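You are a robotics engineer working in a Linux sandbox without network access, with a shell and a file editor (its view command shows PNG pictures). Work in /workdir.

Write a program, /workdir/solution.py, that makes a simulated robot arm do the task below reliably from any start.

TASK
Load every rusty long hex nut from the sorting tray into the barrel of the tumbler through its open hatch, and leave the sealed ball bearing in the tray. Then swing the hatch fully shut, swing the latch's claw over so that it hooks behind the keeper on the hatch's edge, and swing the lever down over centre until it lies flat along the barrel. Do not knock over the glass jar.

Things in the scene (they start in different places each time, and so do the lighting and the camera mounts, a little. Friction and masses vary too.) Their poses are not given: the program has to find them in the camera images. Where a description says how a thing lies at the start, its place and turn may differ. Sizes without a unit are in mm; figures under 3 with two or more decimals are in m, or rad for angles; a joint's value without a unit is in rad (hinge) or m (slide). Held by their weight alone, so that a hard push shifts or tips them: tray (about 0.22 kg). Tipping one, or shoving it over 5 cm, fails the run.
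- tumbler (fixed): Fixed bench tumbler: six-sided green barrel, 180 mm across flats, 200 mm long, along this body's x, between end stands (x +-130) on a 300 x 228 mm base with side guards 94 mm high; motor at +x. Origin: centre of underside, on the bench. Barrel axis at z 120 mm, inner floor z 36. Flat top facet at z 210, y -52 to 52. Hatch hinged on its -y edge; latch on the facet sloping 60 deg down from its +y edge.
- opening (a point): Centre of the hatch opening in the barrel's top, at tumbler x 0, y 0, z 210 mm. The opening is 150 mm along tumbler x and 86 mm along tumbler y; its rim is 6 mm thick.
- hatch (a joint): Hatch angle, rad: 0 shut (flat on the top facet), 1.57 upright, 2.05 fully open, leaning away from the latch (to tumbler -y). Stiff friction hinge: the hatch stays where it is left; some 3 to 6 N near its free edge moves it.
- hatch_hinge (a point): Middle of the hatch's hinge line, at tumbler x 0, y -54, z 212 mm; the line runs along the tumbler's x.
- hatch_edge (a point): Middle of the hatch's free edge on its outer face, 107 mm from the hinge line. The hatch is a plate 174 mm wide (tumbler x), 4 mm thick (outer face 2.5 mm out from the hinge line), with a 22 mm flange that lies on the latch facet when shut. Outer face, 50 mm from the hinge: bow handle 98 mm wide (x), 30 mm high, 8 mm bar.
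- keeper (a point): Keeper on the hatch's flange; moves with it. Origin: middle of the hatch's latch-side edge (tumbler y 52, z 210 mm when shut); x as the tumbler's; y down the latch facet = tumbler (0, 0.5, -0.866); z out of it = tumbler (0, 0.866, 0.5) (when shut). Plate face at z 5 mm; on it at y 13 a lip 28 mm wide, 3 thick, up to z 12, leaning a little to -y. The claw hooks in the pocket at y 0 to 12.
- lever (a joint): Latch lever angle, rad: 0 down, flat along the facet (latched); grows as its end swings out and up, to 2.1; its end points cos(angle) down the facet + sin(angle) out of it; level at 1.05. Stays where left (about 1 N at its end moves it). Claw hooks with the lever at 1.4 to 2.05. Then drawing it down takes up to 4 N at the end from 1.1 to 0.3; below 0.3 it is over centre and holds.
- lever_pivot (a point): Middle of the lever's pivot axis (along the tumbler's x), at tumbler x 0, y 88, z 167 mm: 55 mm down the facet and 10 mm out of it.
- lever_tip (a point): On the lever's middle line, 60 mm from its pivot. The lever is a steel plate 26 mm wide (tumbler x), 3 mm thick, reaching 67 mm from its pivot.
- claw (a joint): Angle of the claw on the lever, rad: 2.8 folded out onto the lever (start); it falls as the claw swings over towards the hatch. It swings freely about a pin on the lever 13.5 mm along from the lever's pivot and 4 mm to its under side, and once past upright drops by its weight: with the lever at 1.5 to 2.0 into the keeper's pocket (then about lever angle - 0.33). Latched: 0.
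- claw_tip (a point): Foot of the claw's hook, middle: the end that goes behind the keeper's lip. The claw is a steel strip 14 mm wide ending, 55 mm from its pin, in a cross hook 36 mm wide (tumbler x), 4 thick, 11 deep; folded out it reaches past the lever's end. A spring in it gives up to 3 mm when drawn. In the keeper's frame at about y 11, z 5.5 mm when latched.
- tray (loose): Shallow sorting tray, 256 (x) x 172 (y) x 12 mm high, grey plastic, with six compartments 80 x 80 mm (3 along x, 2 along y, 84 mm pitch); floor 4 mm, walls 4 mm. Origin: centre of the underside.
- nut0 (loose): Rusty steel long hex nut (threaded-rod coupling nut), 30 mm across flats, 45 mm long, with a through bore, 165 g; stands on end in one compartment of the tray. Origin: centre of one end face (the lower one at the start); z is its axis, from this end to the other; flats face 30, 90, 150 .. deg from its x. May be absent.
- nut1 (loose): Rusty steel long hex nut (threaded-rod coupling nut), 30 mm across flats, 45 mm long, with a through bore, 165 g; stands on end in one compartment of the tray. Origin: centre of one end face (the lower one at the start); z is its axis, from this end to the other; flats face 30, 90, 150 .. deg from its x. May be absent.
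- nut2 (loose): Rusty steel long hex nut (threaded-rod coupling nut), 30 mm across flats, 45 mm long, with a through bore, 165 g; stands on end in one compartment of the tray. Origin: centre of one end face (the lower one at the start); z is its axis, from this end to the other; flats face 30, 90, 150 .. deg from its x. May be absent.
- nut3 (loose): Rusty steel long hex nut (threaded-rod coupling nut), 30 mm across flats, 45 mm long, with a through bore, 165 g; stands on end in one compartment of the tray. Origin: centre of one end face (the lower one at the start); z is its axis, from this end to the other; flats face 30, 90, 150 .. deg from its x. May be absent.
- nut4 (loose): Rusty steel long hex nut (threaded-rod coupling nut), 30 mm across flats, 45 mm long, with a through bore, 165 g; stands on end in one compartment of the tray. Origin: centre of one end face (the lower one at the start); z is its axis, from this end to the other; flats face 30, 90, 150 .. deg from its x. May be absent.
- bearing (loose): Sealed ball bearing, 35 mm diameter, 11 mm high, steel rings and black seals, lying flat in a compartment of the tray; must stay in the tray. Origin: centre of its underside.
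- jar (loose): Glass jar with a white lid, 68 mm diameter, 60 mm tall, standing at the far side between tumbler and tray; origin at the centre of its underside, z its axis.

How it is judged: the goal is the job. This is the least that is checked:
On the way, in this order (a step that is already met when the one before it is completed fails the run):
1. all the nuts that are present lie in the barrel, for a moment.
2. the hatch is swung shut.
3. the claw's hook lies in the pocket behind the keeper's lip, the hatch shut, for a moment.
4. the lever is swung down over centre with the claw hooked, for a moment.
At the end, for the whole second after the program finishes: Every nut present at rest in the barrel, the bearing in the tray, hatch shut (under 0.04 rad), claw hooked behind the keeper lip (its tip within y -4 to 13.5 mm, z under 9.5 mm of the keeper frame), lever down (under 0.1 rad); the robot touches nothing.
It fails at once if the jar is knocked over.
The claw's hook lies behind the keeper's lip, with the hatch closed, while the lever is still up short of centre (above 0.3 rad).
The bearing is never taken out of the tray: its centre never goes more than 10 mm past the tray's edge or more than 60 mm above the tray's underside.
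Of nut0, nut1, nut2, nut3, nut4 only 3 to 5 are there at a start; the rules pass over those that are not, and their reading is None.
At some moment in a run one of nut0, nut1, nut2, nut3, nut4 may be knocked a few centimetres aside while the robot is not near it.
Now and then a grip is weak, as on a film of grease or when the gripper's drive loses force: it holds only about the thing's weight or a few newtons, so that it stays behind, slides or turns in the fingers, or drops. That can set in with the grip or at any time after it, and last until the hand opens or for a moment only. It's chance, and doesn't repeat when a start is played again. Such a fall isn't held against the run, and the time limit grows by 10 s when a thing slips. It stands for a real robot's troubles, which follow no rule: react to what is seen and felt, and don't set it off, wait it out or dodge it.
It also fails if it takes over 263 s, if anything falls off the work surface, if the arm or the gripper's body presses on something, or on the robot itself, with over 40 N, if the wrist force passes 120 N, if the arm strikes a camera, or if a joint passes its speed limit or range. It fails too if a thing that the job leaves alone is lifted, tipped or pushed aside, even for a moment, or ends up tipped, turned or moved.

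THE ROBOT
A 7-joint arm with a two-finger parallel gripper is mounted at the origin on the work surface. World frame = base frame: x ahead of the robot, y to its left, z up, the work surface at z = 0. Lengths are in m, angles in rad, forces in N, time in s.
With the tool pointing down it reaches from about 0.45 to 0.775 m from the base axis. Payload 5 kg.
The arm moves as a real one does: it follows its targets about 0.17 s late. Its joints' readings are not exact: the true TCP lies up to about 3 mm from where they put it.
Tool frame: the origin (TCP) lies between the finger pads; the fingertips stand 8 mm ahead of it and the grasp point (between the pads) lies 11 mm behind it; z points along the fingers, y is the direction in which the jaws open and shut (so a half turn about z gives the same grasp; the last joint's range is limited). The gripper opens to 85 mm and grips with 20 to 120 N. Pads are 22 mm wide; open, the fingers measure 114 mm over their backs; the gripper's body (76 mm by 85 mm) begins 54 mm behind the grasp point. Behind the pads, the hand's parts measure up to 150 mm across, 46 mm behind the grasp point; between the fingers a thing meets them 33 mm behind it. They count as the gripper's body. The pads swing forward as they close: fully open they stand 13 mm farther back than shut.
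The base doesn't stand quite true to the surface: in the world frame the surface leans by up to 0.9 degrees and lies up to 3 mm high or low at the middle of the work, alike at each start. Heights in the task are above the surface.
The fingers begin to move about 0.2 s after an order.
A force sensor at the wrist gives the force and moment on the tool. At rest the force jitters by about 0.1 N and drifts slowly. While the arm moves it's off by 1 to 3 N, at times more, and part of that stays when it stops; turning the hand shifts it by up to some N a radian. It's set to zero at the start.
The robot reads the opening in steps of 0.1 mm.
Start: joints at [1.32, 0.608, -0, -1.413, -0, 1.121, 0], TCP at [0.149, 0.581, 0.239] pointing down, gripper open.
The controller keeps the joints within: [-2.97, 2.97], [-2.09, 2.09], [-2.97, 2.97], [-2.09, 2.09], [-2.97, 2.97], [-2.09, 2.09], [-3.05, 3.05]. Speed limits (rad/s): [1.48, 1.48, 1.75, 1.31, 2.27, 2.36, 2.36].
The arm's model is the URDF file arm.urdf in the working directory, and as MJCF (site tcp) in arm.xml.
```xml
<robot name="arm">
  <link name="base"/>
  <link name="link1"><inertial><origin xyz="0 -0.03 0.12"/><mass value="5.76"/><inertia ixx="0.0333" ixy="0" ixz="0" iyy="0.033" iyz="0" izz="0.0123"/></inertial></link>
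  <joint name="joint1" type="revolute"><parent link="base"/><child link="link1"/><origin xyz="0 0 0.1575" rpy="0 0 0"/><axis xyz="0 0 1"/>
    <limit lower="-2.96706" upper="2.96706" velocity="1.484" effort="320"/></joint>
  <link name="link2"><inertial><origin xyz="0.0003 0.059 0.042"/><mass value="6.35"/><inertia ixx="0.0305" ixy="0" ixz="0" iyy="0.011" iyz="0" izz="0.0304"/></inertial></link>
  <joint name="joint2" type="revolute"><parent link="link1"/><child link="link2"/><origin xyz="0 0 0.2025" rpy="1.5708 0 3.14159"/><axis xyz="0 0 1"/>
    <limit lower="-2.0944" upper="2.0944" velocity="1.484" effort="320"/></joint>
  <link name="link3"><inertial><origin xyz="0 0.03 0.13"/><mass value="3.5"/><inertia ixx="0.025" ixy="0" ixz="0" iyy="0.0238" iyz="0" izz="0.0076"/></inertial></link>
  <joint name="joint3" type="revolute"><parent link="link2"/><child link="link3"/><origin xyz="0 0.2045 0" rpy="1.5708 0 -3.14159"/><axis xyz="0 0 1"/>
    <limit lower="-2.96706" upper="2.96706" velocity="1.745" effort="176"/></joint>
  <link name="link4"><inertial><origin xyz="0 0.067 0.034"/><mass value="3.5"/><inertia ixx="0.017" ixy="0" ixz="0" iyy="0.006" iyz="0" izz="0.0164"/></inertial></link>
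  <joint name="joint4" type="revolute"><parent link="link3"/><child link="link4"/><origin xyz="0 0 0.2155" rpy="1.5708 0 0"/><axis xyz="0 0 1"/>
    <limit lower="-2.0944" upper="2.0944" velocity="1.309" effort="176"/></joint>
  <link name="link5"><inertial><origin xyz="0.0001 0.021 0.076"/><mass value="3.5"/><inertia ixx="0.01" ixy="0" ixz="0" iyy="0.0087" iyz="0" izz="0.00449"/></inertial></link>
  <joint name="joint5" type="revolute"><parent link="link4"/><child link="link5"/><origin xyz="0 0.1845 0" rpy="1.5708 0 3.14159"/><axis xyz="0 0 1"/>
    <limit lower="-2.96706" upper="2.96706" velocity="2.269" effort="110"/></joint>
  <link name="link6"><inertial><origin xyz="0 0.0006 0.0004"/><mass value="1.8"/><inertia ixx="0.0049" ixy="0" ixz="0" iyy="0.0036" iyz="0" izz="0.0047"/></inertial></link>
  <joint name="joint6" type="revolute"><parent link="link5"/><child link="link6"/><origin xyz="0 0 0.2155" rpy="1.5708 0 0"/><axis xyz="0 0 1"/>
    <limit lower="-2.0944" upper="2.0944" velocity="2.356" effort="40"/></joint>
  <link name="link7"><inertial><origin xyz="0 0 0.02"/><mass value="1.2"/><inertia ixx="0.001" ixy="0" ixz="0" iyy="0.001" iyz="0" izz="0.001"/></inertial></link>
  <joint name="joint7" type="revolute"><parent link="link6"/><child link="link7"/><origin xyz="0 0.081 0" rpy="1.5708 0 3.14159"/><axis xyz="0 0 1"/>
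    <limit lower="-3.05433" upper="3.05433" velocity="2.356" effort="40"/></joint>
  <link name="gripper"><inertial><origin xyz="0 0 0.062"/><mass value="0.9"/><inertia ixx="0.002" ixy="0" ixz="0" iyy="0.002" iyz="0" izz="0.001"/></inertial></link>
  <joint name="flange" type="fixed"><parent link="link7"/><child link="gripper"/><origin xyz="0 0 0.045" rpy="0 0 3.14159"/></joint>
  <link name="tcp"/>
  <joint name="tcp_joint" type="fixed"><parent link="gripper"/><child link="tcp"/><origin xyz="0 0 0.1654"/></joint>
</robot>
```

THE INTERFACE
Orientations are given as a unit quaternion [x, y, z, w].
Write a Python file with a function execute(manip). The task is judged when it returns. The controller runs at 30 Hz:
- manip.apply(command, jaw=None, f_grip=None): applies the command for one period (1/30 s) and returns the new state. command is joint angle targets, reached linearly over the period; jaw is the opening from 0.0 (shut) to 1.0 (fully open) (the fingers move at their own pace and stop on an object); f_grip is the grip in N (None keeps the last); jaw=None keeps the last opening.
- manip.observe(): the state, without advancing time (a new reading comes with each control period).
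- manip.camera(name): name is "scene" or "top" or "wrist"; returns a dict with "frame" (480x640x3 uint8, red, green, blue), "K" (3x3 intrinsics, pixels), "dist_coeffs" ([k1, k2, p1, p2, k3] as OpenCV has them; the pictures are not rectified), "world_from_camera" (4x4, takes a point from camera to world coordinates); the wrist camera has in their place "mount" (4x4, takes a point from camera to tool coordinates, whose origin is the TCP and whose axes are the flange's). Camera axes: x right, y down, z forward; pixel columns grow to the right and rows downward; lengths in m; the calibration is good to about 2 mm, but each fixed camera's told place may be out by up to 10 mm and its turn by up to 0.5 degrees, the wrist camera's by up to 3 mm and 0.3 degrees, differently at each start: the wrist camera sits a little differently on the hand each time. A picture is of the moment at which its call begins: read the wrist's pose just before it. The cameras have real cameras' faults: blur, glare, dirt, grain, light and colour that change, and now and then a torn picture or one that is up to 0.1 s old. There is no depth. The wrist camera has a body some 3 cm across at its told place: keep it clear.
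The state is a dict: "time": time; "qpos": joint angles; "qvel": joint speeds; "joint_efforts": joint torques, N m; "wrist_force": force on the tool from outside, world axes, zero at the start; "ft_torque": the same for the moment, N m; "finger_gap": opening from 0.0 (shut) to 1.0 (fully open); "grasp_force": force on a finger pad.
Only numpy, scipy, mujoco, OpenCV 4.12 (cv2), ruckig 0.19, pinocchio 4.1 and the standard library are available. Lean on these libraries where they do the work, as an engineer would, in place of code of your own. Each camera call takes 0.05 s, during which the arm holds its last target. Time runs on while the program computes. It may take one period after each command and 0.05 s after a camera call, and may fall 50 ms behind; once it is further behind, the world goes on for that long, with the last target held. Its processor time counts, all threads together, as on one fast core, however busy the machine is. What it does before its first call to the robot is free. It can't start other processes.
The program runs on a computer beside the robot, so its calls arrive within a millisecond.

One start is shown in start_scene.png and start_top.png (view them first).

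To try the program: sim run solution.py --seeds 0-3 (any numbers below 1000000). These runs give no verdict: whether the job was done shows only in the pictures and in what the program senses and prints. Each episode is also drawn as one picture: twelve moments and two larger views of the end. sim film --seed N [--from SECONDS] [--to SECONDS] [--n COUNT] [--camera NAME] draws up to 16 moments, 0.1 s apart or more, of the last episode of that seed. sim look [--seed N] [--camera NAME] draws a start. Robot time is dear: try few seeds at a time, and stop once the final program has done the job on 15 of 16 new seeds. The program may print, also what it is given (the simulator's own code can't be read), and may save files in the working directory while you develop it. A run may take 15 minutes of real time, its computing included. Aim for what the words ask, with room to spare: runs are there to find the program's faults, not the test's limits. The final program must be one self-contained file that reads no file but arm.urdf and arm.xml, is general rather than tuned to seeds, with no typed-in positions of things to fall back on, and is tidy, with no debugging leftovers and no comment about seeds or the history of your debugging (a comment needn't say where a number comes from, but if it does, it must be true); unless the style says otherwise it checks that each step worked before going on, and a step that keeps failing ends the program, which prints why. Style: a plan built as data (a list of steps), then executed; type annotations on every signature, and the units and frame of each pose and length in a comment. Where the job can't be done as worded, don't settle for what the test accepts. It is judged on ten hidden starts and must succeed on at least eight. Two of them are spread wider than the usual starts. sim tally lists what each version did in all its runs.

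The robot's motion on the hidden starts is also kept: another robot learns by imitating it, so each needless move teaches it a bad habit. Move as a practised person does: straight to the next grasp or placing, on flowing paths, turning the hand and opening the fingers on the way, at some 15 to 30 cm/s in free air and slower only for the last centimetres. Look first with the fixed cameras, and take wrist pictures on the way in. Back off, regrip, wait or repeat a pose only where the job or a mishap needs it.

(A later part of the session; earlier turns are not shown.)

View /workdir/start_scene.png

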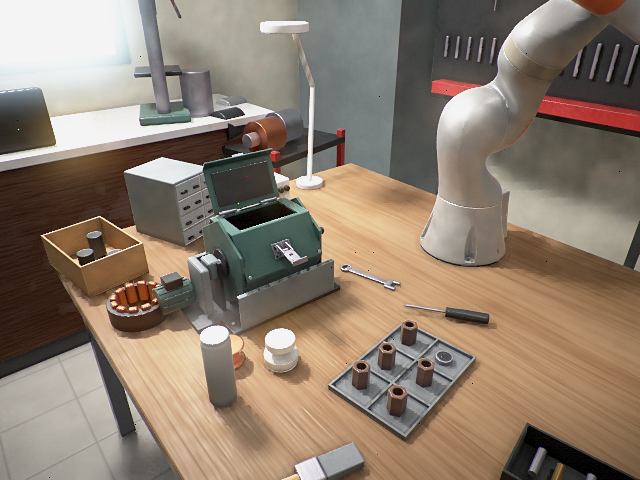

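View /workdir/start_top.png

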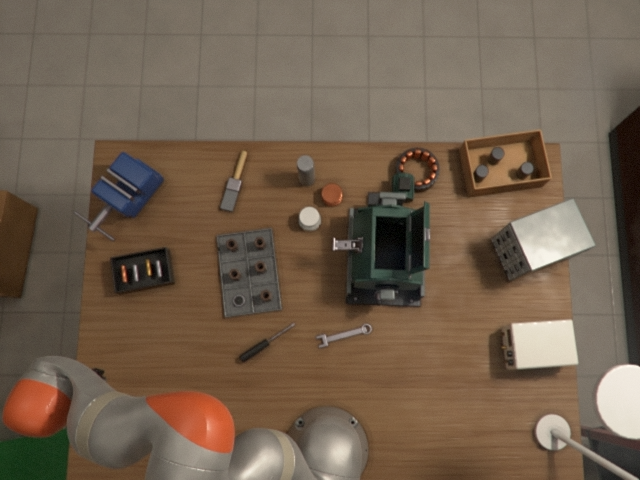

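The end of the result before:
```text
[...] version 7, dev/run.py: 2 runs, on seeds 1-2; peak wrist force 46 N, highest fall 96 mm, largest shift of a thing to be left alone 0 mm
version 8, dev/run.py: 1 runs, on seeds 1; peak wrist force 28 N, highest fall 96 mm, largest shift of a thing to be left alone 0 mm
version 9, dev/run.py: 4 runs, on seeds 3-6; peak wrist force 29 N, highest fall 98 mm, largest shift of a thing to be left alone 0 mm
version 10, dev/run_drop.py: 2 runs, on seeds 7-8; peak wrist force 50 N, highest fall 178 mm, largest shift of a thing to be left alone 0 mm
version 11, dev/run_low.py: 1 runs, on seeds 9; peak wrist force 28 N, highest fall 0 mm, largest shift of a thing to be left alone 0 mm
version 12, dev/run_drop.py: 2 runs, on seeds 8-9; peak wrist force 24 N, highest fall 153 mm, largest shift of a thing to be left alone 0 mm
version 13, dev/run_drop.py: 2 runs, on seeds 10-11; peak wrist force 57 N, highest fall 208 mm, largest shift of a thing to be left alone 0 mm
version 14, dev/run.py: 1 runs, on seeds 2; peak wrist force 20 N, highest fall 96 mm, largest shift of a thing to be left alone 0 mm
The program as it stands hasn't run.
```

```bash
cd /workdir && cat dev/log.py dev/sel.py dev/rec.py dev/inject.py dev/drops.txt dev/t1.py; python dev/log.py 22160310 21.5 27 0.1; python dev/log.py 22170556 9.3 11.5 0.07
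```

```bash
cd /workdir && python dev/sel.py 22160310 /tmp/a.png 21.5-27; python dev/sel.py 22170556 /tmp/b.png 7-12
```

```text
import sys,pickle,glob,os; sys.path.insert(0,'/workdir/dev')
from lib0 import *
np.set_printoptions(precision=1,suppress=True,linewidth=200)
f=sys.argv[1] if sys.argv[1]!='-' else max(glob.glob('data/r_*'),key=os.path.getmtime)
P,L=pickle.load(open(f if '/' in f else f'data/{f}.pkl','rb'));a,b=map(float,sys.argv[2:4]);k=int(sys.argv[4]) if len(sys.argv)>4 else 2
prev=None
for i,(q,j,s) in enumerate(L):
    T=fk(s['qpos']);p=T[:3,3];v=0 if prev is None else np.linalg.norm(p-prev[0])/(s['time']-prev[1]);prev=p,s['time']
    if a<=s['time']<=b and i%k==0:
        U=np.linalg.inv([c for c in P if c['st']['time']<=s['time']][-1]['tum'] if P[-1]['st']['time']>s['time']+99 else P[-1]['tum'])
        print(f"{s['time']:.2f}",(U@T)[:3,3]*1000,f"v {v*100:.0f}",'F',U[:3,:3]@s['wrist_force'],f"jaw {j*85:.0f} gap {s['finger_gap']*85:.1f} g {s['grasp_force']:.0f}")
exec(open('/workdir/dev/t1.py').read())
P=load(sys.argv[1]); ims=[]
for i,c in enumerate(P):
    if c['name']=='wrist' and any(float(a)<=c['st']['time']<=float(b) for a,b in (r.split('-') for r in sys.argv[3:])):
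        im=c['frame'][...,::-1].copy(); cv2.putText(im,f"{i} {c['tag']}",(5,20),0,.6,(0,0,255),2); ims.append(im)
sheet(ims,sys.argv[2])


_execute = execute
class _Rec:
    def __init__(s, m): s.m=m; s.pics=[]; s.log=[]; s.job=None
    def observe(s): return s.m.observe()
    def apply(s, q, jaw=None, f_grip=None):
        st=s.m.apply(q, jaw=jaw, f_grip=f_grip); s.log.append((np.array(q), jaw, st)); return st
    def camera(s, n):
        st=s.m.observe(); c=s.m.camera(n); j=_J[-1]
        d=dict(c); d.update(name=n, st=st, tag=f"{st['time']:.1f}", tum=j.tumbler.copy(), tray=j.tray.copy(), nuts=[(x.frame.copy(),x.standing) for x in j.nuts], holding=j.holding())
        if n=='wrist': d['mount']=j.robot.mount_error@c['mount']; d['T']=j.robot.tool(st['qpos'])@d['mount']
        else: d['T']=c['world_from_camera']
        s.pics.append(d); return c
_J=[]; _init=Job.__init__
def _i(self,*a): _init(self,*a); _J.append(self)
Job.__init__=_i
def execute(manip):
    import pickle, time, traceback
    np.set_printoptions(precision=3, suppress=True, linewidth=200)
    r=_Rec(manip)
    try: _execute(r)
    except Exception: print(traceback.format_exc()[-900:])
    finally:
        name='r_%d'%(time.time()*100%1e8); print(name)
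        pickle.dump((r.pics,r.log),open(f'/workdir/data/{name}.pkl','wb'))

import os
DROPS=eval(open('/workdir/dev/drops.txt').read())
_apply=_Rec.apply; _S=dict(n=0,until=0,done=set())
def _ap(s,q,jaw=None,f_grip=None):
    j=_J[-1]; t=j.robot.state['time']; k=j.loaded
    x,y,z=to_inner(j.tumbler,j.robot.tool()[:3,3])
    if j.outside and j.holding() and k not in _S['done'] and k<len(DROPS) and DROPS[k] and (y<DROPS[k] and z>.09 if DROPS[k]>0 else z>-DROPS[k]):
        _S['done'].add(k); _S['until']=t+.1; print(f'{t:.1f} INJECT',round(x,3),round(y,3),round(z,3))
    if t<_S['until']: jaw=.42 if j.robot.gap<.032 else .6
    return _apply(s,q,jaw,f_grip)
_Rec.apply=_ap
[0.2,0.3,0.15,None,None]
import sys,glob,pickle,time,os; sys.path.insert(0,'/workdir/dev')
from full import *
from sheet import sheet
np.set_printoptions(precision=3,suppress=True,linewidth=150)
def V(c):
    v=View(c['frame'],c['K'],c['dist_coeffs'],c['T'])
    if c['name']=='wrist': v.hidden=hand_mask(View(c['frame'],c['K'],c['dist_coeffs'],c['mount']),c['st']['finger_gap']*.085,c.get('holding',False))
    return v
def dots(im,v,e,col=(0,0,255),s=1):
    for p in v.project(e[:,:3]): cv2.circle(im,tuple(((p+.5)*s-.5).round().astype(int).tolist()),1,col,-1)
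def load(n): return pickle.load(open(f'/workdir/data/{n}.pkl','rb'))[0]
def big(c,s): return cv2.resize(c['frame'][...,::-1],None,fx=s,fy=s,interpolation=cv2.INTER_CUBIC)
Traceback (most recent call last):
  File "/workdir/dev/log.py", line 5, in <module>
    P,L=pickle.load(open(f if '/' in f else f'data/{f}.pkl','rb'));a,b=map(float,sys.argv[2:4]);k=int(sys.argv[4]) if len(sys.argv)>4 else 2
                    ~~~~^^^^^^^^^^^^^^^^^^^^^^^^^^^^^^^^^^^^^^^^^
FileNotFoundError: [Errno 2] No such file or directory: 'data/22160310.pkl'
Traceback (most recent call last):
  File "/workdir/dev/log.py", line 5, in <module>
    P,L=pickle.load(open(f if '/' in f else f'data/{f}.pkl','rb'));a,b=map(float,sys.argv[2:4]);k=int(sys.argv[4]) if len(sys.argv)>4 else 2
                    ~~~~^^^^^^^^^^^^^^^^^^^^^^^^^^^^^^^^^^^^^^^^^
FileNotFoundError: [Errno 2] No such file or directory: 'data/22170556.pkl'
```

```text
Traceback (most recent call last):
  File "/workdir/dev/sel.py", line 2, in <module>
    P=load(sys.argv[1]); ims=[]
  File "<string>", line 11, in load
FileNotFoundError: [Errno 2] No such file or directory: '/workdir/data/22160310.pkl'
Traceback (most recent call last):
  File "/workdir/dev/sel.py", line 2, in <module>
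    P=load(sys.argv[1]); ims=[]
  File "<string>", line 11, in load
FileNotFoundError: [Errno 2] No such file or directory: '/workdir/data/22170556.pkl'
```

```bash
cd /workdir && python dev/log.py r_22160310 22.5 27 2; python dev/log.py r_22170556 9.5 11.5 2
```

```bash
cd /workdir && python dev/sel.py r_22160310 /tmp/a.png 21.5-27; python dev/sel.py r_22170556 /tmp/b.png 7-12
```

View /tmp/a.png

View /tmp/b.png

```text
22.52 [ 51.9 122.9 256.9] v 15 F [-0.2 -2.3 -1.5] jaw 48 gap 48.0 g 0
22.58 [ 60.8 131.6 255.7] v 20 F [-1.  -1.  -1.8] jaw 48 gap 48.0 g 0
22.65 [ 70.7 141.5 254.2] v 21 F [ 1.1 -0.9 -0.3] jaw 48 gap 48.0 g 0
22.72 [ 79.5 150.7 252.6] v 18 F [ 1.8  0.6 -1. ] jaw 48 gap 48.0 g 0
22.78 [ 86.  157.7 251.4] v 13 F [1.8 0.1 0.1] jaw 48 gap 48.0 g 0
22.85 [ 90.  162.  250.7] v 8 F [0.  1.4 0.2] jaw 48 gap 48.0 g 0
23.11 [ 93.8 166.1 250. ] v 0 F [ 0.  -0.5  0.2] jaw 53 gap 48.0 g 0
23.18 [ 93.9 166.2 249.8] v 1 F [-0.1 -0.3  0.3] jaw 53 gap 48.0 g 0
23.24 [ 93.9 166.1 248.7] v 2 F [-0.  -0.8  1.1] jaw 53 gap 48.0 g 0
23.31 [ 93.5 165.9 245.7] v 5 F [ 1.  -1.4  2.6] jaw 53 gap 52.5 g 0
23.38 [ 92.7 165.6 240.4] v 9 F [-0.9 -0.4  0.8] jaw 53 gap 52.6 g 0
23.44 [ 91.6 165.3 232.7] v 12 F [-0.6  0.1  1.3] jaw 53 gap 52.6 g 0
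23.51 [ 90.2 164.8 223.6] v 14 F [-0.4  1.9  1.2] jaw 53 gap 52.6 g 0
23.57 [ 88.6 164.3 213.7] v 15 F [ 1.1 -0.   2.5] jaw 53 gap 52.6 g 0
23.64 [ 87.  163.8 203.4] v 16 F [ 0.7 -2.2  1.6] jaw 53 gap 52.6 g 0
23.71 [ 85.3 163.2 193. ] v 16 F [-0.6  1.6  0.5] jaw 53 gap 52.6 g 0
23.77 [ 83.6 162.6 182.6] v 16 F [0.7 0.6 0.6] jaw 53 gap 52.6 g 0
23.84 [ 81.9 162.1 172.1] v 16 F [-0.4  0.2 -1.2] jaw 53 gap 52.6 g 0
23.91 [ 80.2 161.5 161.6] v 16 F [ 1.5  0.  -0. ] jaw 53 gap 52.6 g 0
23.98 [ 78.5 160.9 151.1] v 16 F [ 0.3  0.2 -1.6] jaw 53 gap 52.6 g 0
24.09 [ 76.1 160.5 134.4] v 13 F [7.4 4.5 3.9] jaw 53 gap 52.6 g 4
24.16 [ 75.  159.8 124.2] v 16 F [11.3  3.8  0.8] jaw 53 gap 52.6 g 4
24.23 [ 73.  158.8 113.2] v 17 F [-2.3  0.3  0. ] jaw 53 gap 52.6 g 0
24.29 [ 71.4 158.  103.2] v 15 F [ 2.6 -1.9 -0.3] jaw 53 gap 52.6 g 0
24.48 [ 70.4 155.8  84.1] v 9 F [-0.4 -2.2  0.4] jaw 53 gap 52.6 g 0
24.55 [ 70.8 155.1  80.4] v 7 F [ 0.2 -1.5  2.6] jaw 53 gap 52.6 g 0
24.62 [ 71.3 154.   74.6] v 9 F [ 0.8  0.6 10.9] jaw 53 gap 52.6 g 4
24.68 [ 72.1 152.8  68.8] v 9 F [ 1.9  2.4 12. ] jaw 53 gap 52.6 g 5
24.75 [ 72.1 152.6  66.6] v 1 F [ 7.9  3.6 -2.5] jaw 53 gap 52.6 g 4
24.82 [ 72.4 154.   70.1] v 6 F [ 12.4  18.6 -16.9] jaw 53 gap 52.6 g 11
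24.88 [ 72.5 155.5  72.7] v 4 F [ 13.9  26.  -21.2] jaw 53 gap 52.6 g 14
25.00 [ 72.4 156.5  74.5] v 1 F [ 14.8  30.4 -23.9] jaw 53 gap 52.6 g 15
25.07 [ 72.8 157.5  74.3] v 2 F [  9.1  17.  -13.4] jaw 53 gap 52.6 g 9
25.13 [ 73.2 158.   73.3] v 2 F [ 3.6  2.8 -3.6] jaw 53 gap 52.6 g 2
25.20 [ 73.5 158.4  72.6] v 1 F [ 0.4 -1.3 -0.6] jaw 53 gap 52.6 g 0
25.27 [ 73.7 158.7  72.3] v 1 F [ 1.1 -2.3  0.3] jaw 53 gap 52.6 g 0
25.33 [ 73.9 158.9  72.1] v 0 F [ 1.4 -3.   0.7] jaw 53 gap 52.6 g 0
25.40 [ 74.  159.   72.1] v 0 F [ 1.4 -3.1  0.9] jaw 53 gap 52.6 g 0
25.52 [ 74.  159.1  72.1] v 0 F [ 1.5 -3.2  1.1] jaw 53 gap 52.6 g 0
25.58 [ 73.9 159.1  72.4] v 1 F [ 2.1 -1.9 -0.2] jaw 53 gap 52.6 g 0
25.65 [ 73.5 158.8  73.3] v 2 F [ 1.5  0.2 -1.6] jaw 53 gap 52.6 g 1
25.77 [ 72.8 158.8  74.7] v 1 F [ 6.7 13.6 -9.3] jaw 53 gap 52.6 g 7
25.83 [ 72.9 159.1  73.8] v 2 F [ 4.3  5.4 -4.6] jaw 53 gap 52.6 g 4
25.90 [ 73.4 159.8  73.1] v 2 F [ 1.9 -4.2  1.4] jaw 53 gap 52.6 g 0
25.97 [ 73.9 160.5  72.7] v 1 F [ 2.2 -4.8  2. ] jaw 53 gap 52.6 g 0
26.03 [ 74.2 160.9  72.5] v 1 F [ 2.1 -5.2  2.7] jaw 53 gap 52.6 g 0
26.15 [ 74.3 161.2  72.7] v 1 F [ 3.3 -4.8  1.1] jaw 53 gap 52.6 g 0
26.22 [ 73.8 161.   74. ] v 3 F [ 0.8 -1.1 -0.4] jaw 53 gap 52.6 g 0
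26.28 [ 72.9 160.9  76.1] v 3 F [ 4.9 11.  -8. ] jaw 53 gap 52.6 g 6
26.35 [ 72.5 161.1  77.8] v 2 F [ 10.7  25.6 -15.9] jaw 53 gap 52.6 g 12
26.47 [ 72.2 160.1  76.5] v 3 F [ 13.8  34.1 -20.9] jaw 53 gap 52.6 g 16
26.53 [ 72.4 160.1  74.5] v 2 F [  9.9  17.7 -15.1] jaw 53 gap 52.6 g 10
26.60 [ 72.9 161.4  74.6] v 2 F [ 4.7  4.8 -4.2] jaw 53 gap 52.6 g 3
26.67 [ 73.2 162.3  75. ] v 1 F [ 1.9 -1.8  0. ] jaw 53 gap 52.6 g 1
26.73 [ 73.5 162.7  75.2] v 1 F [ 1.6 -4.1  1.4] jaw 53 gap 52.6 g 0
26.80 [ 73.6 162.9  75.3] v 0 F [ 1.7 -5.1  1.6] jaw 53 gap 52.6 g 0
9.61 [-32.9 235.1  81.8] v 9 F [-1.8 -0.5  2. ] jaw 53 gap 52.6 g 0
9.68 [-32.1 235.7  75.4] v 10 F [ 1.5  1.3 -0.6] jaw 53 gap 52.6 g 0
9.74 [-31.5 236.7  69.9] v 8 F [-0.9  2.1 -1.8] jaw 53 gap 52.6 g 0
9.81 [-30.7 237.9  67.1] v 4 F [ 0.7  0.4 -1.2] jaw 53 gap 52.6 g 0
9.88 [-29.5 239.5  67.6] v 4 F [ 0.2  1.  -0.4] jaw 53 gap 52.6 g 0
9.94 [-27.9 241.5  70.8] v 7 F [0.1 1.  0.4] jaw 53 gap 52.6 g 0
10.01 [-26.1 243.8  75.7] v 9 F [ 1.   2.2 -0.1] jaw 53 gap 52.6 g 0
10.07 [-24.8 245.2  80.5] v 7 F [1.7 2.2 1.5] jaw 53 gap 52.6 g 0
10.14 [-24.3 245.7  84.1] v 5 F [1.9 2.7 1.4] jaw 53 gap 52.6 g 0
10.21 [-24.9 244.7  86.2] v 3 F [ 1.4  1.3 -0.5] jaw 53 gap 52.6 g 0
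10.28 [-26.4 242.6  87. ] v 4 F [1.7 0.5 1.1] jaw 53 gap 52.6 g 0
10.34 [-28.4 240.1  87.1] v 5 F [0.3 0.5 0. ] jaw 53 gap 52.6 g 0
10.52 [-33.2 234.3  87.2] v 4 F [-0.1  0.3  0.5] jaw 53 gap 52.6 g 0
10.58 [-34.1 233.4  87.2] v 2 F [0.2 0.4 0.6] jaw 53 gap 52.6 g 0
10.65 [-34.9 232.6  86.9] v 2 F [-0.8  0.5  1. ] jaw 53 gap 52.6 g 0
10.72 [-35.4 231.9  85.7] v 2 F [-0.3  0.4  0.5] jaw 53 gap 52.6 g 0
10.78 [-36.  231.1  83.2] v 5 F [-1.   0.2  0.4] jaw 53 gap 52.6 g 0
10.85 [-36.6 230.2  79.2] v 7 F [-0.5  0.2  0.2] jaw 53 gap 52.6 g 0
10.92 [-37.5 229.   74. ] v 9 F [-0.5  0.4 -0.2] jaw 53 gap 52.6 g 0
10.98 [-38.4 227.7  68.1] v 9 F [0.8 0.8 0.1] jaw 53 gap 52.6 g 0
11.05 [-39.4 226.3  62. ] v 10 F [-0.3  0.1  1.2] jaw 53 gap 52.6 g 0
11.12 [-40.3 224.9  55.8] v 10 F [-0.6  0.1 -0.3] jaw 53 gap 52.6 g 0
11.18 [-41.3 223.7  49.8] v 9 F [-1.2  0.8 -0.1] jaw 53 gap 52.6 g 0
11.25 [-42.1 222.5  44.3] v 9 F [-0.3 -0.5 -0.5] jaw 53 gap 52.6 g 0
11.32 [-43.  221.4  39.1] v 8 F [0.  0.4 0.4] jaw 53 gap 52.6 g 0
11.38 [-43.7 220.3  34.3] v 7 F [-0.8  0.5  0.5] jaw 53 gap 52.6 g 0
11.45 [-44.4 219.3  29.6] v 7 F [-0.9  0.4 -0.3] jaw 53 gap 52.6 g 0
```

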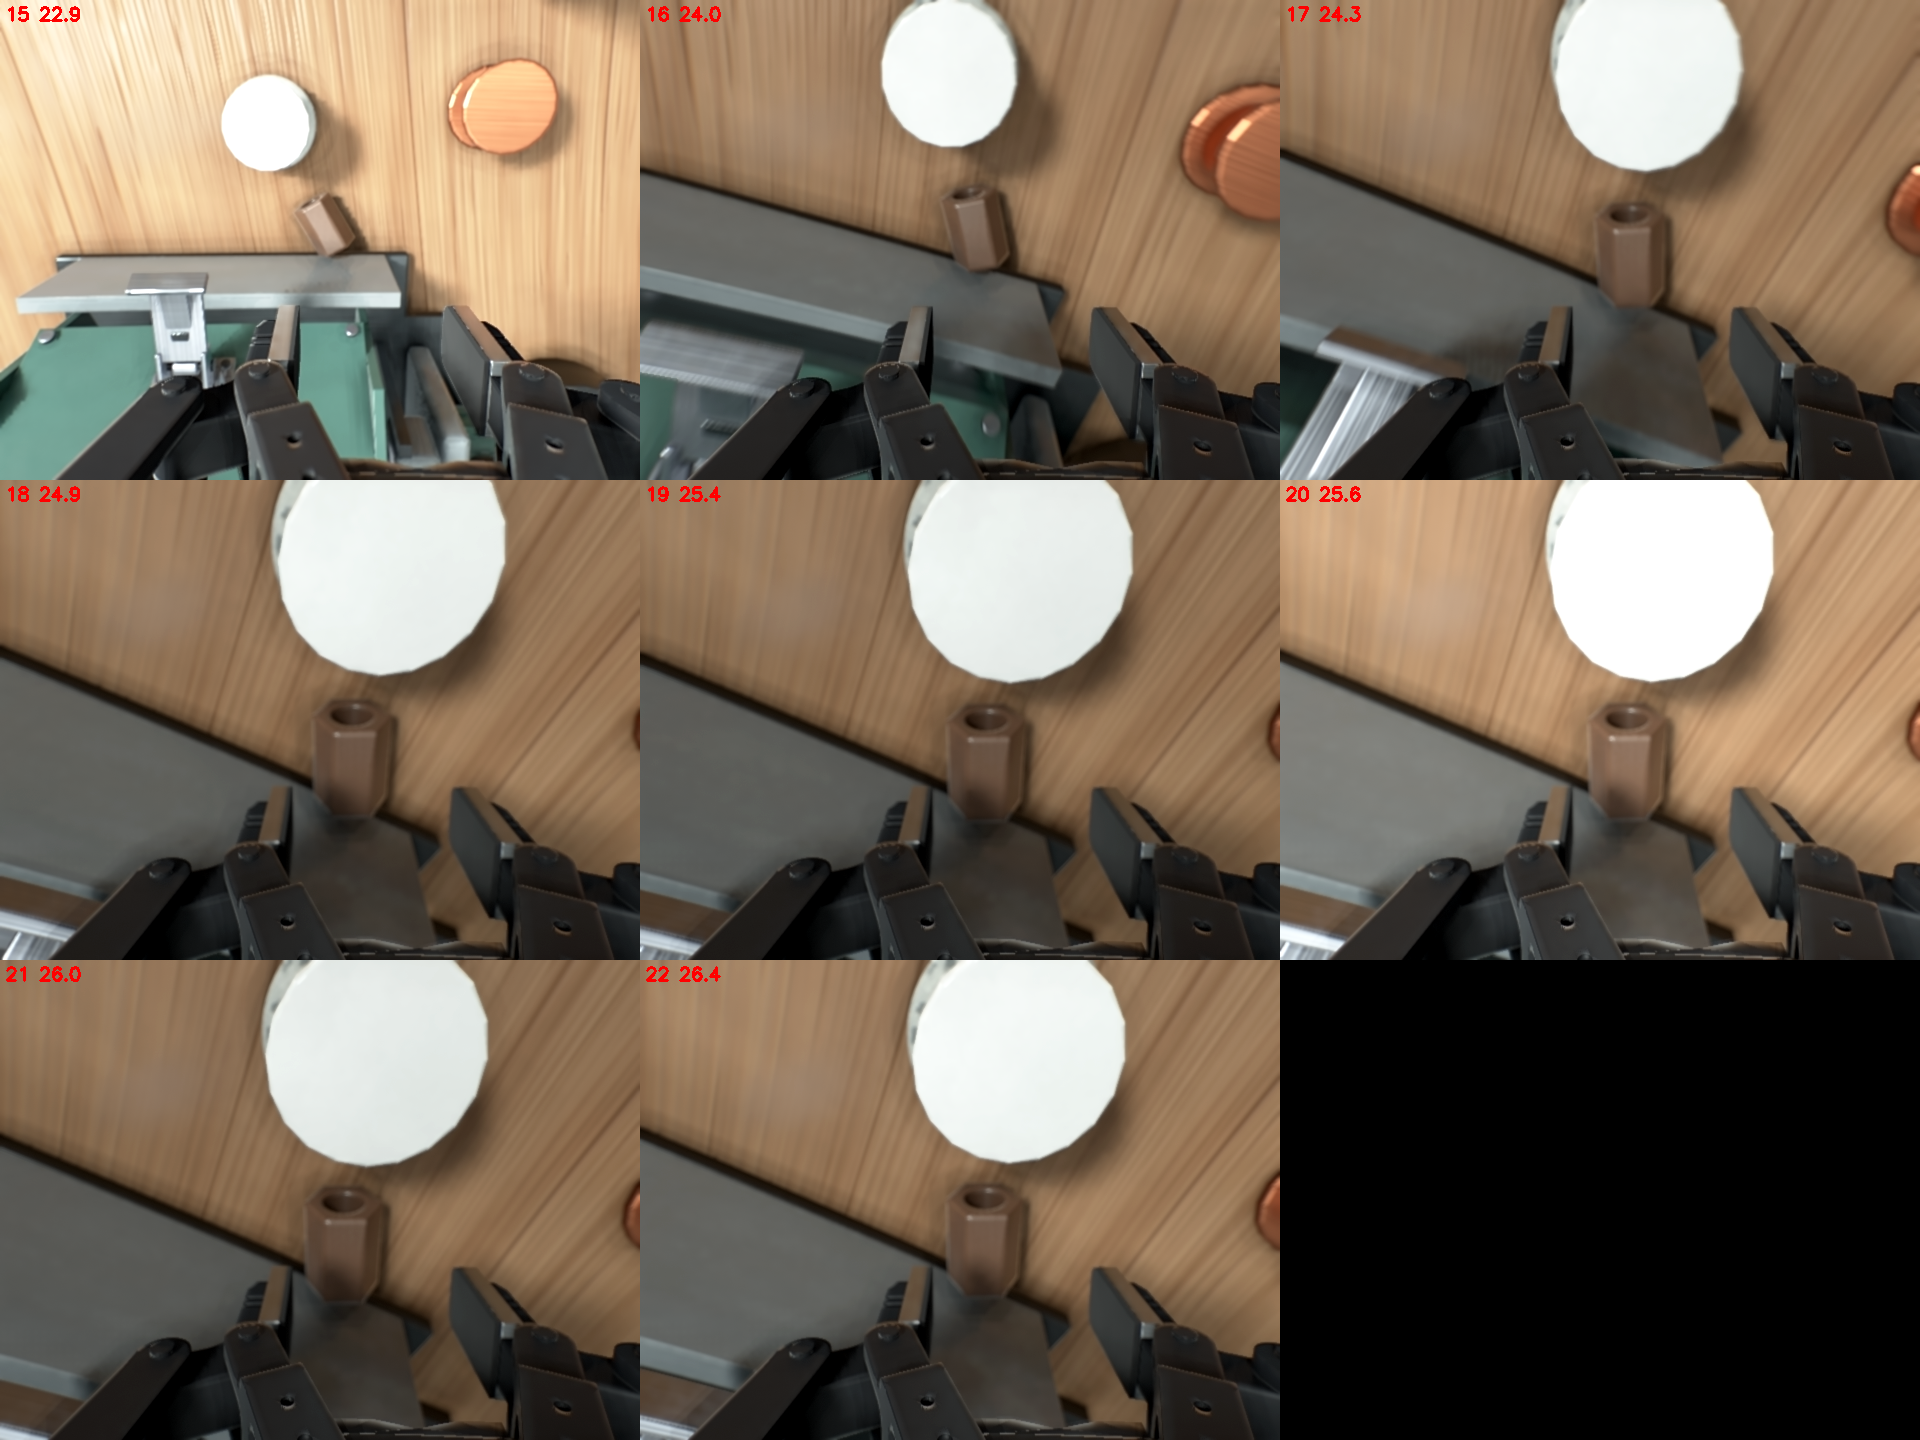

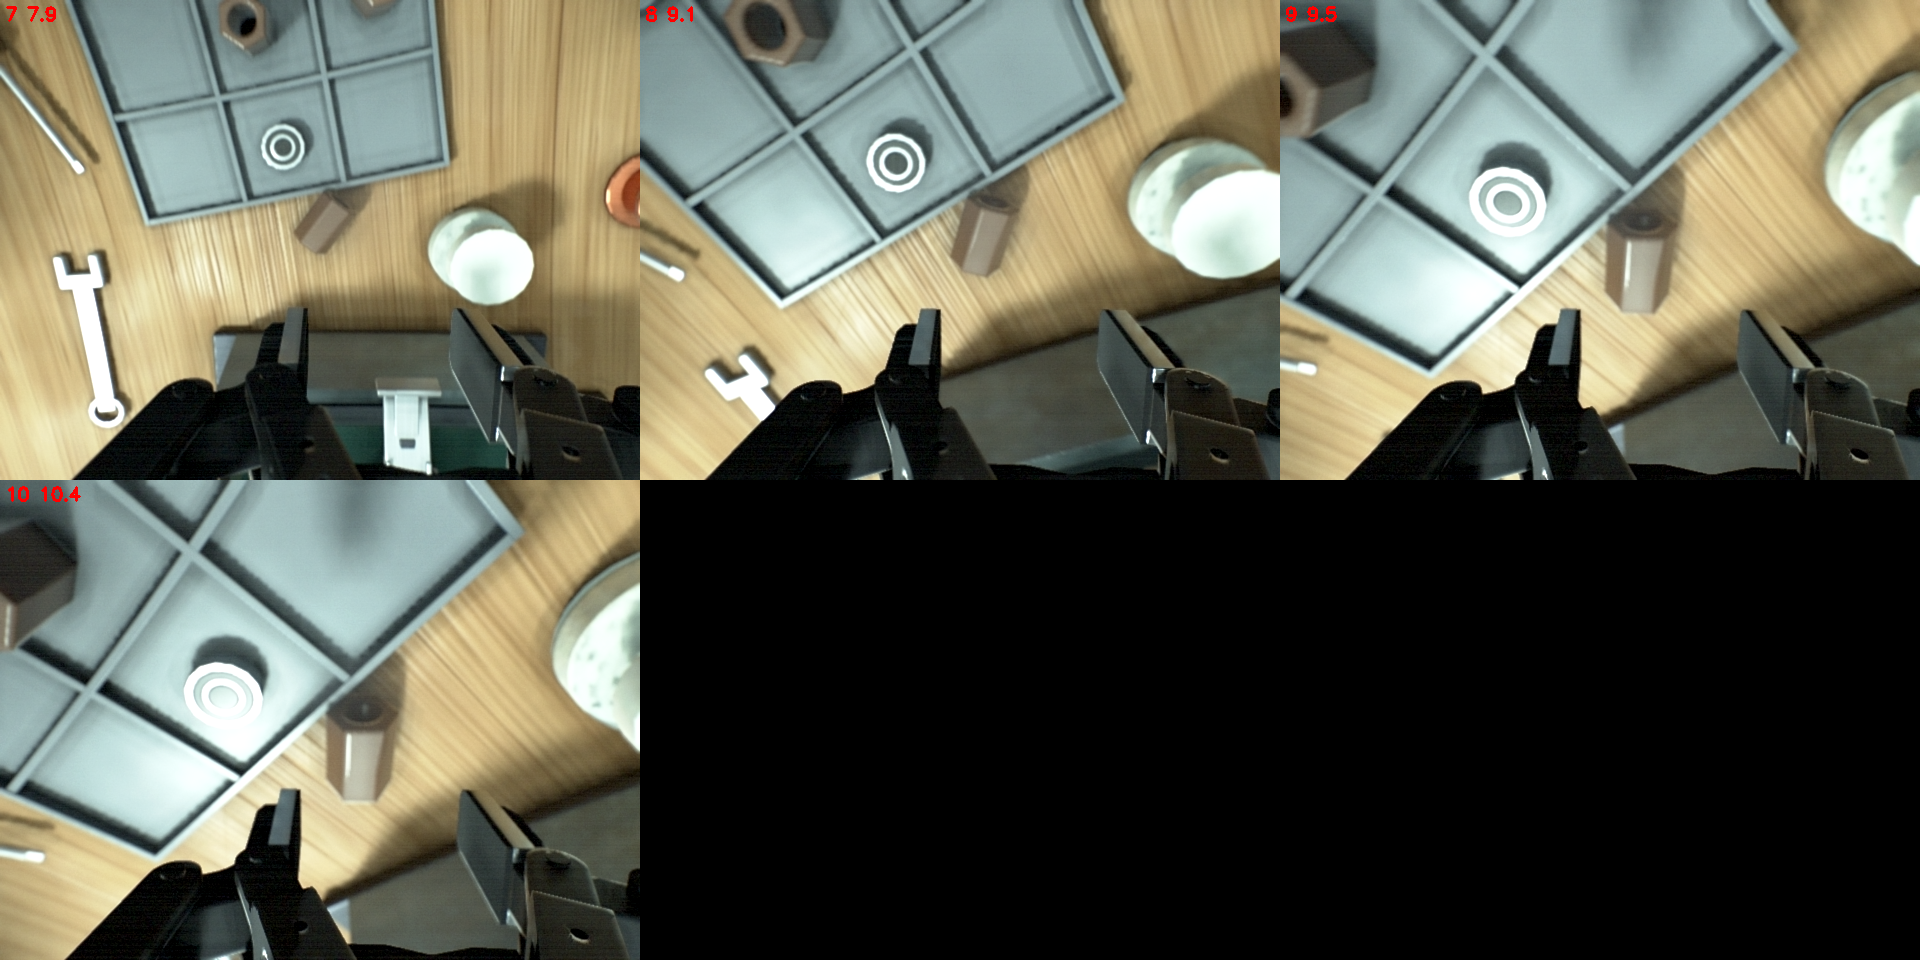

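```bash
cd /workdir && python dev/log.py r_22170556 11.45 13.2 2; python dev/log.py r_22189723 34 40 3; cat > /tmp/x.py <<'E'
exec(open('/workdir/dev/t1.py').read())
P=load('r_22160310')
for i in (15,16,17,18):
    c=P[i]; T=c['T']@np.linalg.inv(c['mount']); U=np.linalg.inv(c['tum'])
    print(U@T, [to_inner(c['tum'],f[:3,3]) for f,s in c['nuts']])
E
python /tmp/x.py
```

```text
11.45 [-44.4 219.3  29.6] v 7 F [-0.9  0.4 -0.3] jaw 53 gap 52.6 g 0
11.52 [-45.1 218.4  25.2] v 7 F [-0.3  0.8  0.1] jaw 53 gap 52.6 g 0
11.58 [-45.7 217.6  21.2] v 6 F [-0.7  0.2 -0.7] jaw 0 gap 52.6 g 0
11.65 [-46.1 217.   18.3] v 4 F [ 0.9  2.8 14.7] jaw 0 gap 52.6 g 8
11.72 [-46.  216.9  17.1] v 1 F [-0.3  5.6 37.1] jaw 0 gap 52.6 g 18
11.78 [-46.3 217.1  16.8] v 1 F [-14.5  18.1  59.6] jaw 0 gap 49.5 g 29
11.85 [-46.7 217.7  17.7] v 2 F [-10.5  10.6  44. ] jaw 0 gap 39.8 g 24
11.92 [-46.2 217.4  19.2] v 2 F [-0.4 -2.9 -2. ] jaw 0 gap 31.6 g 51
11.98 [-46.1 217.2  19.7] v 1 F [ 0.1  0.2 -1.8] jaw 0 gap 31.5 g 50
12.05 [-46.1 217.3  20.2] v 1 F [-0.1  0.3 -1.1] jaw 0 gap 31.5 g 50
12.12 [-46.2 217.4  20.5] v 0 F [ 0.   0.6 -0.9] jaw 0 gap 31.5 g 50
12.18 [-46.1 217.4  20.6] v 0 F [ 0.   0.5 -1.3] jaw 0 gap 31.5 g 50
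12.25 [-46.2 217.4  20.7] v 0 F [-0.   0.4 -1.3] jaw 0 gap 31.5 g 50
12.32 [-46.2 217.4  20.8] v 0 F [ 0.1  0.4 -1.7] jaw 0 gap 31.5 g 50
12.38 [-46.  217.6  21.8] v 2 F [-0.5  0.2 -2.2] jaw 0 gap 31.5 g 50
12.45 [-45.6 218.2  24.6] v 5 F [-1.   0.3 -2.6] jaw 0 gap 31.5 g 50
12.52 [-44.7 219.4  30.4] v 10 F [-1.4 -0.9 -2.5] jaw 0 gap 31.5 g 50
12.58 [-43.3 221.2  39.1] v 15 F [ 0.2 -0.2 -2.1] jaw 0 gap 31.5 g 50
12.65 [-41.6 223.5  49.9] v 17 F [-1.2  1.1 -2.3] jaw 0 gap 31.5 g 50
12.72 [-39.8 225.7  62.1] v 19 F [-0.   0.2 -2.8] jaw 0 gap 31.5 g 50
12.78 [-38.3 227.2  75.3] v 21 F [ 1.3  2.2 -3. ] jaw 0 gap 31.5 g 50
12.85 [-37.4 227.4  89.8] v 22 F [ 0.4  2.4 -2.4] jaw 0 gap 31.5 g 50
12.92 [-37.1 225.9 105.6] v 24 F [-1.4  0.2 -2.3] jaw 0 gap 31.5 g 50
12.98 [-37.2 223.  122.2] v 26 F [ 0.4 -0.1 -0.5] jaw 0 gap 31.5 g 50
13.05 [-37.8 219.4 139.3] v 26 F [ 0.9 -0.7 -1. ] jaw 0 gap 31.5 g 50
13.12 [-38.6 215.4 156.6] v 27 F [-1.3 -0.9  1. ] jaw 0 gap 31.5 g 50
13.18 [-39.4 211.2 173.9] v 27 F [ 0.7 -0.2 -0.3] jaw 0 gap 31.5 g 50
34.09 [ -0.  -63.6 313.6] v 15 F [ 0.2 -1.9  5.6] jaw 0 gap -0.0 g 2
34.19 [ -0.  -48.9 312. ] v 15 F [-0.2 -1.4  4.8] jaw 0 gap -0.0 g 1
34.29 [  0.  -34.7 308.1] v 15 F [ 1.2 -1.8  5.5] jaw 0 gap -0.0 g 1
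34.39 [  0.  -21.2 302.1] v 15 F [-1.4 -0.2  4. ] jaw 0 gap -0.0 g 1
34.49 [  0.   -8.8 294.1] v 15 F [1.  1.  2.1] jaw 0 gap -0.0 g 1
34.59 [  0.    2.1 284.2] v 15 F [-1.   2.1  3. ] jaw 0 gap -0.0 g 1
34.69 [  0.   11.4 272.7] v 15 F [0.7 1.3 0.5] jaw 0 gap -0.0 g 1
34.79 [  0.   18.6 260.6] v 14 F [ 2.7 -0.7  2.6] jaw 0 gap 0.0 g 1
34.89 [ -0.1  23.5 249.2] v 12 F [-0.  -0.8  1.5] jaw 0 gap 0.0 g 1
34.99 [ -0.3  26.5 240. ] v 9 F [-0.4  0.6  0.4] jaw 0 gap 0.0 g 0
35.09 [ -0.4  28.1 233.3] v 6 F [ 0.3 -0.7 -0.3] jaw 0 gap 0.0 g 0
35.19 [ -0.4  28.8 229.3] v 3 F [ 0.4 -0.3  0.3] jaw 0 gap 0.0 g 0
35.29 [ -0.4  29.1 227. ] v 2 F [ 0.3 -0.6  0.6] jaw 0 gap 0.0 g 0
35.39 [ -0.4  29.1 225.4] v 1 F [-0.2  0.3  1. ] jaw 0 gap 0.0 g 0
35.49 [ -0.4  29.2 224.1] v 1 F [0.3 0.4 0.5] jaw 0 gap 0.0 g 0
35.59 [ -0.4  29.2 222.9] v 1 F [0.  0.6 0.7] jaw 0 gap 0.0 g 0
35.69 [ -0.3  29.3 222.4] v 0 F [-4.6  1.5 20.8] jaw 0 gap 0.0 g 11
35.89 [ -0.6  29.4 224.1] v 1 F [ 0.4  0.3 -0.1] jaw 0 gap 0.0 g 0
35.99 [ -0.6  29.5 225.9] v 3 F [ 0.7 -0.  -0.3] jaw 0 gap 0.0 g 0
36.09 [ -0.6  30.7 231.4] v 7 F [-0.7 -0.9 -1.3] jaw 0 gap 0.0 g 0
36.19 [ -0.7  36.6 238.5] v 11 F [ 0.6 -1.2  1.1] jaw 0 gap 0.0 g 0
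36.29 [ -0.8  49.5 242.8] v 15 F [-1.  -0.7  0.1] jaw 0 gap 0.0 g 0
36.39 [ -1.   67.  244.2] v 18 F [ 1.3  0.  -0.3] jaw 0 gap 0.0 g 0
36.49 [ -1.   86.3 244.3] v 20 F [-1.5 -0.8 -0.2] jaw 0 gap 0.0 g 0
36.64 [ -0.8 114.4 244.2] v 18 F [-0.1  4.1  0.4] jaw 0 gap 0.0 g 0
36.74 [ -0.5 127.7 244.2] v 13 F [-1.6  2.1  1.2] jaw 0 gap 0.0 g 0
36.84 [ -0.2 137.1 241.7] v 9 F [0.7 1.5 0.1] jaw 0 gap 0.0 g 0
36.94 [ -0.2 143.7 233.7] v 12 F [-0.9  0.7  1. ] jaw 0 gap 0.0 g 0
37.04 [ -0.3 151.3 219.9] v 17 F [1.5 1.5 2. ] jaw 0 gap 0.0 g 0
37.14 [ -0.2 159.9 203.4] v 19 F [ 2.6 -0.1 -0.2] jaw 0 gap 0.0 g 0
37.24 [ -0.1 168.7 186. ] v 20 F [-0.6  0.2 -0.9] jaw 0 gap 0.0 g 0
37.34 [  0.1 177.5 168.4] v 20 F [0.5 3.5 0.4] jaw 0 gap 0.0 g 0
37.44 [  0.1 184.5 151.4] v 18 F [-1.2  0.8 -1. ] jaw 0 gap 0.0 g 0
37.54 [ -0.1 186.3 136.5] v 14 F [-1.1  1.8  0. ] jaw 0 gap 0.0 g 0
37.64 [ -0.3 182.  125.2] v 11 F [ 0.1  1.8 -0.6] jaw 0 gap 0.0 g 0
37.74 [ -0.2 174.2 118.4] v 10 F [ 0.3  1.9 -3.1] jaw 0 gap 0.0 g 0
37.84 [ -0.1 165.1 115.5] v 10 F [1.3 1.2 0.1] jaw 0 gap 0.0 g 0
37.94 [  0.1 155.4 114.6] v 10 F [-0.5  0.2  1.3] jaw 0 gap 0.0 g 0
38.04 [  0.1 146.5 114.9] v 8 F [-0.1 -0.6  0.2] jaw 0 gap 0.0 g 0
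38.14 [ -0.  141.5 117. ] v 5 F [ 0.5 -0.2 -1.6] jaw 0 gap 0.0 g 0
38.24 [ -0.1 141.7 122.1] v 6 F [-1.4 -0.4  0.4] jaw 0 gap 0.0 g 0
38.34 [ -0.1 144.8 129.4] v 9 F [-0.2  0.6 -0.6] jaw 0 gap 0.0 g 1
38.44 [ -0.1 148.3 138. ] v 9 F [ 1.  -0.3 -2.2] jaw 0 gap 0.0 g 0
38.54 [ -0.1 150.9 147.3] v 10 F [-0.2  2.3 -2.2] jaw 0 gap 0.0 g 0
38.64 [ -0.1 152.1 156.9] v 10 F [ 0.7  1.6 -2.3] jaw 0 gap 0.0 g 0
38.74 [ -0.2 151.8 166.7] v 10 F [-1.1  0.8 -2.8] jaw 0 gap 0.0 g 0
38.84 [ -0.2 150.  176.2] v 10 F [-0.3  0.1 -2.8] jaw 31 gap 0.0 g 0
38.94 [ -0.2 146.9 185.1] v 9 F [-0.1 -0.6 -0.6] jaw 31 gap 0.0 g 1
39.04 [ -0.  144.  191.9] v 6 F [0.1 0.1 0.3] jaw 31 gap 13.3 g 1
39.14 [  0.1 142.3 195.6] v 3 F [0.4 0.2 0.5] jaw 31 gap 28.1 g 0
39.24 [  0.  141.6 196.9] v 1 F [-0.1  0.2 -0.2] jaw 31 gap 31.0 g 0
39.34 [ -0.  141.4 197.5] v 1 F [ 0.1 -0.  -0.4] jaw 31 gap 31.0 g 0
39.44 [ -0.  141.5 199.4] v 3 F [ 1.1  1.2 -1.1] jaw 31 gap 31.0 g 0
39.54 [ -0.1 141.1 203.9] v 5 F [ 0.1  2.5 -1.7] jaw 31 gap 31.0 g 0
39.64 [ -0.4 138.2 209.6] v 7 F [ 1.   1.3 -0.4] jaw 31 gap 31.0 g 0
39.74 [ -1.  132.  214.8] v 9 F [0.4 1.8 0.3] jaw 31 gap 31.0 g 0
39.84 [ -1.5 123.8 218.7] v 9 F [0.2 0.5 0.6] jaw 31 gap 31.0 g 0
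39.94 [ -1.8 114.7 221.1] v 10 F [-0.8  0.9  1.2] jaw 31 gap 31.0 g 0
[[ 0.006  1.    -0.     0.09 ]
 [ 1.    -0.006 -0.002  0.162]
 [-0.002 -0.    -1.     0.251]
 [ 0.     0.     0.     1.   ]] [array([-0.174,  0.449,  0.026]), array([-0.092,  0.468,  0.025])]
[[-0.3    0.953  0.047  0.079]
 [ 0.941  0.304 -0.148  0.161]
 [-0.155  0.    -0.988  0.151]
 [ 0.     0.     0.     1.   ]] [array([-0.174,  0.449,  0.026]), array([-0.092,  0.468,  0.025]), array([0.077, 0.142, 0.014])]
[[-0.435  0.894  0.101  0.071]
 [ 0.871  0.447 -0.206  0.158]
 [-0.229 -0.001 -0.973  0.099]
 [ 0.     0.     0.     1.   ]] [array([-0.174,  0.449,  0.026]), array([-0.092,  0.468,  0.025]), array([0.078, 0.141, 0.013])]
[[-0.47   0.874  0.121  0.072]
 [ 0.848  0.485 -0.213  0.155]
 [-0.245  0.003 -0.97   0.073]
 [ 0.     0.     0.     1.   ]] [array([-0.174,  0.449,  0.026]), array([-0.092,  0.468,  0.025]), array([0.079, 0.14 , 0.012])]
```

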